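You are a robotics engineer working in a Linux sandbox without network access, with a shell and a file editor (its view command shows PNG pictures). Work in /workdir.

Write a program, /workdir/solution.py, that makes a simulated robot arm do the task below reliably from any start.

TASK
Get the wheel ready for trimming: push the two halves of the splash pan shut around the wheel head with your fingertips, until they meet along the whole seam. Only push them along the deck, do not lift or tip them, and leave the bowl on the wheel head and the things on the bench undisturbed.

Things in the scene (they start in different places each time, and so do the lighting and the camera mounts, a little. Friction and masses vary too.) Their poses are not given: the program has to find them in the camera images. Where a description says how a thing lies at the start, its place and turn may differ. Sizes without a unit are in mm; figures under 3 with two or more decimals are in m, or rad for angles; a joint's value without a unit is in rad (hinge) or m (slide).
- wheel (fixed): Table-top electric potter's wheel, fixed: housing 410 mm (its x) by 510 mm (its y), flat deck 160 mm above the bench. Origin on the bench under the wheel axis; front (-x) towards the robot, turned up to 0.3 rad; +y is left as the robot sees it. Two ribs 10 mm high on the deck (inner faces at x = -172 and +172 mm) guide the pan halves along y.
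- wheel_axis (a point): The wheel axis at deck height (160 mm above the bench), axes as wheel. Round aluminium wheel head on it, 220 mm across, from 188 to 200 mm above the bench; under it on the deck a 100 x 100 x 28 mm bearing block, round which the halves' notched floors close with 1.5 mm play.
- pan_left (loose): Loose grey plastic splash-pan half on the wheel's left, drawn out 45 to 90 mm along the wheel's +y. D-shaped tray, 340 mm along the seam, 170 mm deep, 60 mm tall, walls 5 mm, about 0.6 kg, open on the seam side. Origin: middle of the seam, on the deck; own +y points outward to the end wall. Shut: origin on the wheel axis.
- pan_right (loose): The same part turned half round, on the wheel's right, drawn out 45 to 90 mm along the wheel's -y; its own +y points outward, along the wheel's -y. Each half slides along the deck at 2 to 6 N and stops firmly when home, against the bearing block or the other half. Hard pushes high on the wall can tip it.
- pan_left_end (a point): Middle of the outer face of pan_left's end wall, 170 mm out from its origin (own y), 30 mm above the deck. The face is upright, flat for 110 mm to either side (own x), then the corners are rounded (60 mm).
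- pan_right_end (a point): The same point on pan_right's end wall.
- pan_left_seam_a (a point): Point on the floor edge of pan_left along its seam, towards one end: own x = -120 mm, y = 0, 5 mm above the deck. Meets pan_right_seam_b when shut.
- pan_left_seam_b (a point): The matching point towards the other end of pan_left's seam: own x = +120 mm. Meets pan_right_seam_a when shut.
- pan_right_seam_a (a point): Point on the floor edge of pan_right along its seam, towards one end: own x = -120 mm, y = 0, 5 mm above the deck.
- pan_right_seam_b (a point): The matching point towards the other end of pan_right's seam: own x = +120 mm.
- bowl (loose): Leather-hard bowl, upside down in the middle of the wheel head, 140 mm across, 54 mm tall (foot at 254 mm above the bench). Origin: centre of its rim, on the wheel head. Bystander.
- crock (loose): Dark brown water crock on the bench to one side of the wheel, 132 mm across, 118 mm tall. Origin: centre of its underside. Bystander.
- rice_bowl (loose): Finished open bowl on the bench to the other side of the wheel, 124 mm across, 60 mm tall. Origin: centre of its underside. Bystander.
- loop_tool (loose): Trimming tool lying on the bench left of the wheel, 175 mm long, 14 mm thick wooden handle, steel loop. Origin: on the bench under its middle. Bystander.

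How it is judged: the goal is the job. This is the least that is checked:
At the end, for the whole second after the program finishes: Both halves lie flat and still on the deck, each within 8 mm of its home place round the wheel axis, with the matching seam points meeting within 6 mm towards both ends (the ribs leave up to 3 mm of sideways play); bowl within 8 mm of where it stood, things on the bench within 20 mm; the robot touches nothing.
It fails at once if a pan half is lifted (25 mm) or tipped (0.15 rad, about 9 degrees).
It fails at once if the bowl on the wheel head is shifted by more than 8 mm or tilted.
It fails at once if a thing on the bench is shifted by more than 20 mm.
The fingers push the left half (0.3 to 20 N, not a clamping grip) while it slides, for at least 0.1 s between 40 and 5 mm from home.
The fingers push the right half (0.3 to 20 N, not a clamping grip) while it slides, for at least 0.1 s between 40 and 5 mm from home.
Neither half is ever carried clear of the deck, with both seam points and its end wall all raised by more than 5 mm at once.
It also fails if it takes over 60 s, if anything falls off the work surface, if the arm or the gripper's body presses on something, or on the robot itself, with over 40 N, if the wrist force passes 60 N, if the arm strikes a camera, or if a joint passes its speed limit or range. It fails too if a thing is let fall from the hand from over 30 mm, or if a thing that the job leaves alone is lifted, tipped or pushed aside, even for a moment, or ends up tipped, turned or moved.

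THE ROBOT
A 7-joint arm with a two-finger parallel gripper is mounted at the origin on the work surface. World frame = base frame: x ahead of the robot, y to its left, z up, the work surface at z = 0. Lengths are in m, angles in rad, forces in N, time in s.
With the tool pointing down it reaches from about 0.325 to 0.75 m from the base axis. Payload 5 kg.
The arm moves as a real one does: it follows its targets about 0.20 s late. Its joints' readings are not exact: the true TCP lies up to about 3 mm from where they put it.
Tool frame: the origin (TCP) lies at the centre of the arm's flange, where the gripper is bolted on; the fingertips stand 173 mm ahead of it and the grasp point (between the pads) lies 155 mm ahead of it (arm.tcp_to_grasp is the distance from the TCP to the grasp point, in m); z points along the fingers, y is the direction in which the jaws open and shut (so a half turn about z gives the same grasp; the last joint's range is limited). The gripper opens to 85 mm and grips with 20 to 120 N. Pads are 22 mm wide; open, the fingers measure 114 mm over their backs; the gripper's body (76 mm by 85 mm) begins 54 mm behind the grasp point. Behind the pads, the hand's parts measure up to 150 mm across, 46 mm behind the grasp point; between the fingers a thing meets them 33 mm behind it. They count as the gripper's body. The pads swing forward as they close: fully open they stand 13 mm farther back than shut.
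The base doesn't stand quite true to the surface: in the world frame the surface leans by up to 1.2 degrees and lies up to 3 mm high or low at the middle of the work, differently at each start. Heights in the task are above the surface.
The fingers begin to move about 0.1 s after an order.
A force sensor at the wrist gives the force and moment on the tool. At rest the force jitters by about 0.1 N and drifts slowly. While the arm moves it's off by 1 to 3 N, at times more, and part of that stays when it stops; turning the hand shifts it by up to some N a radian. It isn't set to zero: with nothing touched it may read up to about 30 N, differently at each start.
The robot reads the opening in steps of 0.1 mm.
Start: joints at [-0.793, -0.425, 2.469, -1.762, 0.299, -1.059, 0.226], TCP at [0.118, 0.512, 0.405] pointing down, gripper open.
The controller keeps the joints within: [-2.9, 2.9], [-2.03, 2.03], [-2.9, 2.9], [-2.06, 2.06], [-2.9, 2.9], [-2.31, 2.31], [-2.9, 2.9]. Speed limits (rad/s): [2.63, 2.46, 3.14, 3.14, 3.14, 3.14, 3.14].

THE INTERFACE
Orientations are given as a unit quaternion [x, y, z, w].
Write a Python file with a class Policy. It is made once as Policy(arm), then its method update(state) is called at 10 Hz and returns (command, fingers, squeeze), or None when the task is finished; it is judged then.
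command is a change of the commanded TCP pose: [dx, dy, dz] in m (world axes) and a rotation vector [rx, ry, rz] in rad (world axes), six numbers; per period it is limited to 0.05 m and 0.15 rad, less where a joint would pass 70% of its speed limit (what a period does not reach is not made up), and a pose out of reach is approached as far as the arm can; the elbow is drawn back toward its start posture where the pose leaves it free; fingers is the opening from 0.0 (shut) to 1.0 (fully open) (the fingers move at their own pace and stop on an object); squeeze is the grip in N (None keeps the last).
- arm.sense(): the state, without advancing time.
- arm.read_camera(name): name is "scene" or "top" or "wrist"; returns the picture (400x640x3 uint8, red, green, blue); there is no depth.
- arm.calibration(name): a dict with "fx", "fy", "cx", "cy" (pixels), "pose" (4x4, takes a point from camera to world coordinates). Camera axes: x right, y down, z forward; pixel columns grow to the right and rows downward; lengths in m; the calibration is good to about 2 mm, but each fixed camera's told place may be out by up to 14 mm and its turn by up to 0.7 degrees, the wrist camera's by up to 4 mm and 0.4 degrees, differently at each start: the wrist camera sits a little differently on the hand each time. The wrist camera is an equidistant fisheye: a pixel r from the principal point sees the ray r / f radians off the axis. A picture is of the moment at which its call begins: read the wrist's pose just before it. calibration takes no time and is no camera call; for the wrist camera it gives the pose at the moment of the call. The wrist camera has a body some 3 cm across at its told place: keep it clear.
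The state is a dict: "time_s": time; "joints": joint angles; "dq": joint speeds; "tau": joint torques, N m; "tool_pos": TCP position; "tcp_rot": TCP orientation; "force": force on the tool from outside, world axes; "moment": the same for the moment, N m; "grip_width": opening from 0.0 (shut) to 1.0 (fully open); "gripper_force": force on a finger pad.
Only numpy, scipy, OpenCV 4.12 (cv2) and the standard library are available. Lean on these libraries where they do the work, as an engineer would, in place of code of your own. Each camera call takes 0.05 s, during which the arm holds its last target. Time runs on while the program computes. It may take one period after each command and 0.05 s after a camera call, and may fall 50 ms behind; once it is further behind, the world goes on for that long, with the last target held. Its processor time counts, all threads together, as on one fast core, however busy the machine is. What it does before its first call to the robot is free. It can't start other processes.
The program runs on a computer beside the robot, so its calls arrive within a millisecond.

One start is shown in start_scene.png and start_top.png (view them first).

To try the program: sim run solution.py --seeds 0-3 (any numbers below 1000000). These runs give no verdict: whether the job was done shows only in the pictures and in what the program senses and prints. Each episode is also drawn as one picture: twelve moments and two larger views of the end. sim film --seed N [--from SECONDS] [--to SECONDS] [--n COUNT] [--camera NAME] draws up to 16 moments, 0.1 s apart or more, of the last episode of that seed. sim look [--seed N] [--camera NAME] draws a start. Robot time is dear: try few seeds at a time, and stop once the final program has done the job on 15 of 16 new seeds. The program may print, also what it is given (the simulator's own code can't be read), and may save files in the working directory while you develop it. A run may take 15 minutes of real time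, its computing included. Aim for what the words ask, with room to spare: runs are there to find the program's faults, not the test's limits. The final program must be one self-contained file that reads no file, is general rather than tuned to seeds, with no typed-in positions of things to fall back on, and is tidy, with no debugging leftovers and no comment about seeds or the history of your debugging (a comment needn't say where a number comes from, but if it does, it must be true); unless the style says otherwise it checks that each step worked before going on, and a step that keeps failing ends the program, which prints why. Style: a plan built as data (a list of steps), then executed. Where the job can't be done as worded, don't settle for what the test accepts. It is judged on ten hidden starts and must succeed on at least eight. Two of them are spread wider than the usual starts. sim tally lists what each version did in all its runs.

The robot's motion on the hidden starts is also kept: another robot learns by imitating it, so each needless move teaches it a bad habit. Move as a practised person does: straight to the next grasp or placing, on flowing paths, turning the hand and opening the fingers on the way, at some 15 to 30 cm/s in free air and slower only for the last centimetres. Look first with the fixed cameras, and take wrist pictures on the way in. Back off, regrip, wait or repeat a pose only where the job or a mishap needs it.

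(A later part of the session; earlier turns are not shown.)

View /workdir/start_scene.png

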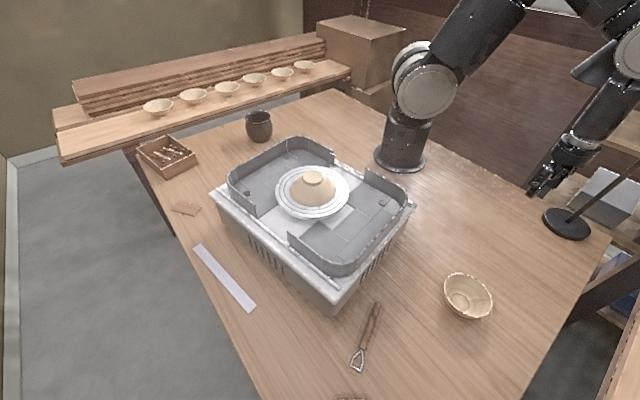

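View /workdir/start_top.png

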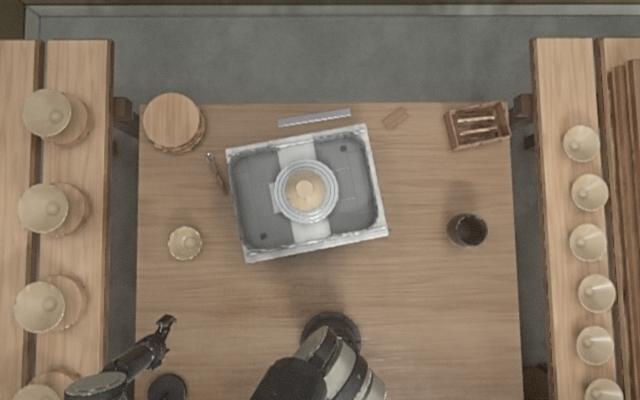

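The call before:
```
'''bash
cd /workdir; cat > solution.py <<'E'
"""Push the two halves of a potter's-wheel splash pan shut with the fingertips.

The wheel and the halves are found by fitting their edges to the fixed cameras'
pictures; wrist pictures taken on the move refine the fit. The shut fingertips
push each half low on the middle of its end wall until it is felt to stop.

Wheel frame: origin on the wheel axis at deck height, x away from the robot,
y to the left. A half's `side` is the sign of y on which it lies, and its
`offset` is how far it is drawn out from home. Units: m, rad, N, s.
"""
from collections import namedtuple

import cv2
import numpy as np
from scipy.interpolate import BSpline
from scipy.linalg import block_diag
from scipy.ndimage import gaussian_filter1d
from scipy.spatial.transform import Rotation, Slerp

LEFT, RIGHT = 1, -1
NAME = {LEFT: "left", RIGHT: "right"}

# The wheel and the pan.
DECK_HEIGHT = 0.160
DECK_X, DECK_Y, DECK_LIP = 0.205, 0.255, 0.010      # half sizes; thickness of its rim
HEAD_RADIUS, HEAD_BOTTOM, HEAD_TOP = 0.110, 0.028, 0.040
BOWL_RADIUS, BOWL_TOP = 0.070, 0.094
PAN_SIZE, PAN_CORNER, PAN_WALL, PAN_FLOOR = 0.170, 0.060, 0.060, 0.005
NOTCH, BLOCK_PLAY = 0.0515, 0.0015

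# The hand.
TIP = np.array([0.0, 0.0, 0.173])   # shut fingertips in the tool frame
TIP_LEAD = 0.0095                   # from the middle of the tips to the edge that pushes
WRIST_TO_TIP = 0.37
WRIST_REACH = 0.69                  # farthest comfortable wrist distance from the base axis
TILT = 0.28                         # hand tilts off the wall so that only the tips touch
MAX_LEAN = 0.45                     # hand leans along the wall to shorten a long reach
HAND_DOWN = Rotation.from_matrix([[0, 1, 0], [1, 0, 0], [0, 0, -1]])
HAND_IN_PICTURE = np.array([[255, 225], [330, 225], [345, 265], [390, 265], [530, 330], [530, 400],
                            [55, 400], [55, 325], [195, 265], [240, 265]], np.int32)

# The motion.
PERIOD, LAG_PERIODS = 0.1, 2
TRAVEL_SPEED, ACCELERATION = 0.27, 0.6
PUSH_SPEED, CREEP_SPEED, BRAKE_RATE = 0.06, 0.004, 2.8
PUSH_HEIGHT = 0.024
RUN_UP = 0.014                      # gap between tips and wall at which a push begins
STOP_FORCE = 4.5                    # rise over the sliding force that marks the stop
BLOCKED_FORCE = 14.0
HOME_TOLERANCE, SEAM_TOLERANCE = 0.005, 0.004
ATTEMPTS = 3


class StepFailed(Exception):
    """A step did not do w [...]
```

View /tmp/a.png

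View /tmp/b.png

```text
[ 570.   80.  160.    0.    0. -300.    0.   77.    0.    0.   57.    0.]
            top    294 [150, 46, 57] [ 568.8   71.   160.6    3.2    6.2 -300.2    0.4   84.9   -1.7    1.1   47.    -3.3] sd [8.2 8.2 2.8 1.1 0.9] [-1.1  0.1  3.4  1.3  0.5 -0.1] 0.028
            scene  257 [108, 74, 43] [ 558.6   68.8  161.3    9.1   10.3 -297.9    0.5   83.4    0.9    1.3   47.    -4.9] sd [5.7 5.6 2.6 0.6 0.8] [-4.4  7.3 -1.8 -1.3 -2.1  2.6] 0.027
[ 560.    0.  160.    0.    0. -250.    0.   81.    0.    0.   58.    0.]
            top    295 [145, 52, 47] [ 558.     0.7  160.8    7.4   -0.4 -247.     0.2   76.7   -1.2    0.7   59.7   -2.4] sd [8.3 8.3 2.8 1.  0.9] [ 0.1  0.1  4.4 -0.4  1.8 -0. ] 0.025
            scene  254 [88, 67, 39] [ 549.2    4.   159.1   13.9    1.2 -246.6    0.5   75.7   -2.3    0.9   59.7   -3.7] sd [5.7 5.7 2.6 0.7 0.8] [ -5.9  -6.  -10.2   5.3  -4.1   0.8] 0.024
[590.  10. 160.   0.   0.  50.   0.  72.   0.   0.  78.   0.]
            top    306 [142, 70, 45] [589.   15.9 160.3  -1.2  -3.4  50.6  -0.4  63.7  -4.6   0.6  83.8   4.5] sd [8.3 8.3 2.8 0.9 1.1] [ 0.7 -0.   1.6 -0.9  0.1  0.1] 0.026
            scene  251 [92, 68, 50] [588.6  21.2 159.2  -2.6 -12.4  51.3  -0.   63.8  -5.4   1.1  84.2   3.2] sd [5.7 5.7 2.6 0.6 0.9] [-3.4 -6.  -2.6  4.   1.1 -1.9] 0.025
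[550.  60. 160.   0.   0. 250.   0.  68.   0.   0.  83.   0.]
            top    305 [140, 68, 49] [552.8  65.2 158.5   5.5   7.9 269.4   0.4  61.    5.    0.2  90.6   4.8] sd [8.3 8.3 2.8 0.8 1. ] [ 0.6 -0.1 -8.2  2.3  1.4  0.7] 0.026
            scene  249 [89, 50, 49] [557.   55.  157.1  12.    3.8 267.7   0.6  61.8   4.4   0.5  90.1   3.7] sd [5.7 5.6 2.6 0.6 0.9] [ 7.2 -3.2 -8.9  4.3  1.1 -0.2] 0.025
[ 570.   50.  160.    0.    0. -250.    0.   58.    0.    0.   69.    0.]
            top    313 [175, 52, 63] [ 571.5   47.6  158.3   -1.6    9.2 -261.3    0.3   61.4   -4.5    0.5   64.3   -0.8] sd [8.2 8.3 2.8 0.9 0.8] [-0.4 -0.4 -9.   2.7 -0.4 -0.5] 0.027
            scene  250 [93, 71, 45] [ 571.1   46.7  159.3   -1.8   12.5 -257.5    0.6   61.7   -1.1    0.8   64.3   -0.7] sd [5.7 5.7 2.6 0.7 0.7] [ 0.6  4.7  3.8 -3.   2.2  3. ] 0.028
[ 550.  -40.  160.    0.    0. -150.    0.   61.    0.    0.   47.    0.]
            top    303 [170, 52, 54] [ 553.7  -43.6  158.2    7.6    2.7 -138.9    0.1   60.6   -6.6    0.5   45.6   -0.4] sd [8.2 8.2 2.8 0.9 0.9] [-0.4 -0.1 -9.6  0.7  2.   0.3] 0.025
            scene  247 [97, 69, 44] [ 556.2  -43.1  158.7    7.2    5.  -132.4    0.4   59.8   -7.3    0.6   45.7   -1.5] sd [5.7 5.7 2.6 0.6 0.8] [ 1.9  1.2  2.2 -1.   3.7  4.7] 0.024
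[540.  90. 160.   0.   0. 150.   0.  67.   0.   0.  64.   0.]
            top    317 [178, 54, 57] [540.3  94.  160.4  -1.9   3.9 166.3   0.3  61.1  -0.6   0.7  66.6   2.5] sd [8.3 8.3 2.8 0.9 0.9] [ 0.4  0.1  2.1  0.9 -0.2  0.7] 0.031
            scene  239 [97, 50, 48] [544.6  96.5 160.   -3.    0.9 163.7   0.5  61.6   2.4   0.9  66.6   1.1] sd [5.7 5.6 2.6 0.6 0.7] [ 0.5 -3.9  1.3  1.7 -0.4 -2.6] 0.024
[540. -10. 160.   0.   0. -50.   0.  74.   0.   0.  86.   0.]
            top    307 [141, 34, 68] [545.  -11.4 160.1   1.5   6.1 -67.2   0.5  73.5  -5.1   0.6  82.9   3.1] sd [8.3 8.3 2.8 1.  1. ] [-0.2  0.6  0.5  1.1  0.3 -0.7] 0.025
            scene  255 [98, 64, 49] [550.8  -7.7 160.3  -1.8   5.5 -67.8   0.7  72.6  -3.7   1.   83.3   3.4] sd [5.7 5.7 2.6 0.7 0.9] [ 1.7 -2.5  4.1  0.1  1.  -0.6] 0.025
[ 570.  -40.  160.    0.    0. -150.    0.   83.    0.    0.   71.    0.]
            top    307 [120, 50, 68] [ 572.5  -42.8  159.6    1.9    3.  -160.9    1.1   85.1    1.7    1.    66.     2. ] sd [8.2 8.3 2.8 1.1 1.1] [-0.4  0.1 -2.3  0.7  0.3 -0.5] 0.025
            scene  258 [93, 78, 44] [ 567.2  -40.   159.4    7.7    1.6 -165.9    1.1   82.8    1.4    1.4   67.1    1.5] sd [5.7 5.7 2.6 0.8 0.9] [-3.7  0.2 -2.7  3.  -5.3 -2.6] 0.024
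[590.   0. 160.   0.   0. 150.   0.  84.   0.   0.  71.   0.]
            top    288 [114, 57, 63] [592.5  -0.3 159.1  -0.9   4.9 161.8   0.5  84.3   8.    0.1  68.1   2. ] sd [8.3 8.3 2.8 1.1 1.1] [ 0.   0.  -5.1  1.3 -0.2  0.5] 0.025
            scene  249 [85, 69, 37] [580.1  -0.9 158.1  -2.4   2.8 163.    0.9  83.2   9.3   0.4  69.1  -0.7] sd [5.7 5.6 2.6 0.7 0.9] [-6.6  0.1 -8.6  0.8 -1.6 -0.2] 0.023
[ 540.  -40.  160.    0.    0. -250.    0.   85.    0.    0.   68.    0.]
            top    305 [140, 63, 64] [ 542.3  -43.9  159.3   -2.6    2.9 -276.3    0.1   86.4   -3.7    0.9   61.2   -2.3] sd [8.3 8.3 2.8 1.  0.9] [-0.5  0.  -3.7  0.8 -0.8 -1. ] 0.026
            scene  257 [62, 77, 45] [ 547.1  -49.7  158.6   -8.1    1.5 -278.5    0.4   85.9   -4.3    1.    61.6   -2.9] sd [5.8 5.7 2.6 0.9 0.8] [ 5.2 -2.7 -4.4  0.2  1.6 -1.7] 0.024
[ 570.   10.  160.    0.    0. -200.    0.   55.    0.    0.   42.    0.]
            top    298 [176, 30, 44] [ 570.8   11.9  159.3    5.     8.7 -215.9    0.3   51.5    1.7    0.5   45.5   -2.3] sd [8.3 8.3 2.8 1.  0.9] [ 0.2  0.1 -3.9  2.1  1.6 -0.7] 0.025
            scene  244 [99, 67, 45] [ 570.3   16.7  159.2    6.3    9.6 -216.7    0.7   50.3    2.     1.    45.6   -2.5] sd [5.7 5.7 2.6 0.7 0.8] [-1.9 -2.1  0.6  1.8 -1.8  0.1] 0.024
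0.0         top    294 [150, 46, 57] [ 568.8   71.   160.6    3.2    6.2 -300.2    0.4   84.9   -1.7    1.1   47.    -3.3] sd [8.2 8.2 2.8 1.1 0.9] [-1.1  0.1  3.4  1.3  0.5 -0.1] 0.025
0.1         scene  257 [107, 74, 43] [ 558.6   68.8  161.3    9.2   10.2 -298.     0.5   83.5    0.9    1.4   47.    -4.9] sd [5.7 5.6 2.6 0.6 0.8] [-4.4  7.3 -1.8 -1.3 -2.1  2.6] 0.024
1.8fly1     wrist  64 [12, 21, 0] [ 557.    70.1  160.4    9.    11.7 -297.7    0.4   83.3    1.2    1.3   47.1   -5. ] sd [4.4 3.5 2.3 0.6 0.8] [ 0.5  0.5 -0.7 -1.   1.1  0.6] 0.017
2.1fly1     wrist  49 [10, 6, 0] [ 557.3   70.   160.6    9.2   12.3 -297.4    0.4   83.1    0.4    1.3   47.1   -5.2] sd [4.2 3.5 2.3 0.6 0.8] [ 0.2  0.2 -0.7 -1.1  1.2  1.6] 0.016
2.5fly1     wrist  44 [19, 0, 0] [ 558.2   69.6  160.6    9.3   13.7 -296.5    0.3   83.    -0.6    1.3   47.2   -5.7] sd [3.1 2.6 2.1 0.5 0.7] [-0.1  0.2 -0.7 -1.6  1.3  3. ] 0.015
2.8fly1     wrist  37 [22, 0, 0] [ 558.5   69.7  160.7    9.5   14.9 -296.1    0.2   82.9   -1.2    1.3   47.2   -5.9] sd [3.1 2.5 2.  0.5 0.7] [-0.2  0.2 -0.4 -1.8  1.7  3.9] 0.016
3.2fly1     wrist  33 [20, 0, 0] [ 558.8   69.8  160.7    9.6   15.6 -296.     0.1   82.8   -1.4    1.3   47.2   -6. ] sd [3.1 2.5 2.  0.5 0.7] [-0.4  0.4 -0.1 -1.9  2.   4.3] 0.016
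3.5fly1     wrist  31 [18, 0, 0] [ 558.9   69.9  160.7    9.7   16.  -296.1    0.1   82.8   -1.5    1.3   47.2   -6.1] sd [3.  2.5 2.  0.5 0.7] [-0.4  0.7  0.2 -2.   2.2  4.5] 0.016
4.3wait1    wrist  32 [19, 0, 0] [ 559.1   70.   160.8    9.8   16.2 -296.1    0.1   82.8   -1.5    1.3   47.2   -6.1] sd [3.  2.5 2.  0.5 0.7] [-0.6  0.9  0.6 -2.   2.4  4.6] 0.016
13.3hold1   wrist  65 [21, 23, 0] [ 558.3   69.1  160.9    6.7   14.7 -294.5    0.1   -5.1   -5.3    1.3   47.2   -6.2] sd [3.  2.4 2.  0.6 0.7] [-0.3 -1.  -0.9 -2.6 -0.1  5.4] 0.017
13.6fly-1   wrist  64 [40, 21, 0] [ 558.    69.1  160.9    6.9   13.5 -293.4   -0.1   -4.7   -6.5    1.3   47.2   -6.3] sd [2.9 2.4 2.  0.5 0.7] [-0.6 -1.6 -0.7 -3.9 -1.8  6.1] 0.017
13.9fly-1   wrist  64 [41, 20, 0] [ 557.9   69.   160.9    7.1   13.1 -293.1   -0.1   -4.6   -7.1    1.3   47.2   -6.3] sd [2.9 2.4 2.  0.4 0.7] [-0.8 -1.7 -0.5 -4.7 -2.4  6.5] 0.017
14.3fly-1   wrist  61 [45, 15, 0] [ 557.9   69.   160.9    7.3   12.9 -293.    -0.1   -4.6   -7.4    1.3   47.2   -6.3] sd [2.9 2.4 2.  0.3 0.7] [-0.7 -1.7 -0.4 -5.1 -2.4  6.9] 0.018
14.6fly-1   wrist  68 [47, 18, 0] [ 557.9   69.   160.9    7.5   12.6 -292.8   -0.1   -4.6   -7.7    1.3   47.2   -6.3] sd [2.9 2.4 2.  0.3 0.7] [-0.5 -1.8 -0.5 -5.7 -2.2  7.2] 0.018
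15.0fly-1   wrist  82 [35, 22, 0] [ 557.9   69.2  160.9    7.5   12.3 -292.8   -0.2   -4.4   -7.5    1.3   47.2   -6.3] sd [2.9 2.4 2.  0.3 0.7] [-0.2 -1.9 -0.8 -5.9 -1.9  7.1] 0.018
15.3fly-1   wrist  101 [48, 4, 0] [ 557.9   69.2  160.6    7.3   11.5 -292.6   -0.6   -4.4   -7.     1.3   47.2   -6.2] sd [2.9 2.3 1.9 0.3 0.7] [ 0.2 -2.3 -0.6 -4.6 -2.4  7.8] 0.019
15.7fly-1   wrist  112 [43, 24, 10] [ 558.    69.1  160.4    7.1   11.5 -292.5   -0.4   -4.4   -7.1    1.2   47.4   -5.7] sd [2.8 2.3 1.9 0.3 0.7] [-0.  -2.8 -0.5 -3.6 -2.2  8.5] 0.019
16.0fly-1   wrist  114 [44, 13, 16] [ 558.    69.   160.6    6.8   11.6 -292.3   -0.3   -4.4   -7.1    1.2   47.6   -4.6] sd [2.8 2.2 1.9 0.2 0.5] [-0.5 -2.5 -0.4 -4.4 -2.2  8.2] 0.019
16.4fly-1   wrist  94 [32, 4, 18] [ 557.9   69.1  160.8    6.6   11.3 -292.    -0.2   -4.4   -7.     1.1   47.6   -4.2] sd [2.7 2.2 1.8 0.2 0.4] [-0.7 -2.1 -0.6 -4.5 -2.6  7.9] 0.018
16.7fly-1   wrist  109 [36, 0, 21] [ 557.9   69.   160.9    6.6   11.  -291.7   -0.2   -4.4   -6.9    1.    47.7   -4. ] sd [2.7 2.1 1.8 0.2 0.4] [-1.  -1.5 -0.4 -5.5 -2.6  7.9] 0.019
17.1fly-1   wrist  97 [35, 0, 22] [ 557.9   68.6  160.6    7.1   11.  -291.7   -0.2   -4.4   -6.8    0.9   48.2   -3.9] sd [2.7 2.1 1.8 0.2 0.3] [-0.8 -3.   0.3 -9.8 -2.9  7.2] 0.019
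17.4fly-1   wrist  80 [34, 0, 25] [ 557.9   68.5  160.6    7.1   10.9 -291.7   -0.2   -4.4   -6.9    0.9   48.2   -4.1] sd [2.7 2.1 1.8 0.2 0.3] [-0.9 -2.6  0.4 -9.9 -2.7  7.6] 0.018
17.8fly-1   wrist  75 [31, 0, 23] [ 557.9   68.5  160.7    7.    10.9 -291.7   -0.2   -4.4   -6.9    0.9   48.3   -4.1] sd [2.7 2.1 1.8 0.2 0.2] [ -0.8  -2.5   0.5 -10.   -2.6   7.9] 0.018
18.6wait-1  wrist  74 [30, 0, 31] [ 557.9   68.5  160.7    7.    10.8 -291.7   -0.2   -4.4   -6.9    0.9   48.3   -4.3] sd [2.7 2.1 1.8 0.2 0.2] [ -0.8  -2.4   0.4 -10.1  -2.7   8. ] 0.018
21.6hold-1  wrist  58 [21, 0, 23] [ 558.    68.5  160.7    7.    10.9 -291.7    0.     0.     0.     0.     0.2    1.7] sd [2.7 2.1 1.8 6.  0.5] [ -1.5  -1.9   0.2 -10.3  -2.2   7.6] 0.016
21.8out     wrist  58 [25, 0, 24] [ 557.9   68.6  160.7    6.9   10.9 -291.8    0.     0.     0.    -0.1    0.3    2. ] sd [2.7 2.1 1.8 6.  0.3] [ -1.5  -1.9  -0.  -10.7  -2.6   7.4] 0.016
22.2out     wrist  58 [25, 0, 25] [ 557.9   68.6  160.7    7.    10.8 -291.8    0.     0.     0.    -0.2    0.4    2.1] sd [2.7 2.1 1.8 6.  0.3] [ -1.5  -1.9  -0.2 -10.9  -3.    7.1] 0.016
22.5out     wrist  75 [28, 0, 27] [ 557.9   68.6  160.7    7.    10.8 -291.8    0.     0.     0.    -0.2    0.4    2.2] sd [2.7 2.1 1.8 6.  0.3] [ -1.5  -2.   -0.3 -10.8  -3.    7.2] 0.017
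22.9out     wrist  88 [30, 0, 31] [ 557.9   68.5  160.7    7.2   10.7 -291.8   -0.    -0.     0.    -0.4    0.4    2.3] sd [2.7 2.1 1.8 6.  0.2] [ -1.5  -2.2  -0.1 -10.3  -2.5   7.4] 0.017
23.4out     top    262 [157, 35, 29] [ 558.    68.7  160.7    6.6   10.9 -291.9    0.     2.8   -5.8   -0.5    0.3    2.3] sd [2.7 2.1 1.8 1.  0.2] [ 4.   7.   3.1 -1.6 -1.  -6.8] 0.024
23.5out     scene  229 [130, 34, 34] [ 558.    68.7  160.8    6.4   11.4 -292.4    0.3    1.2   -7.5   -0.5    0.3    2.3] sd [2.7 2.1 1.8 0.7 0.2] [-0.9  8.2 -1.4 -0.5 -5.7  1. ] 0.022
23.5out     wrist  91 [28, 0, 33] [ 558.    68.7  160.8    6.4   11.4 -292.3    0.2    1.2   -7.5   -0.6    0.3    2.3] sd [2.7 2.1 1.8 0.7 0.2] [ -1.4  -2.8  -0.3 -11.3  -2.6   7.8] 0.018
```

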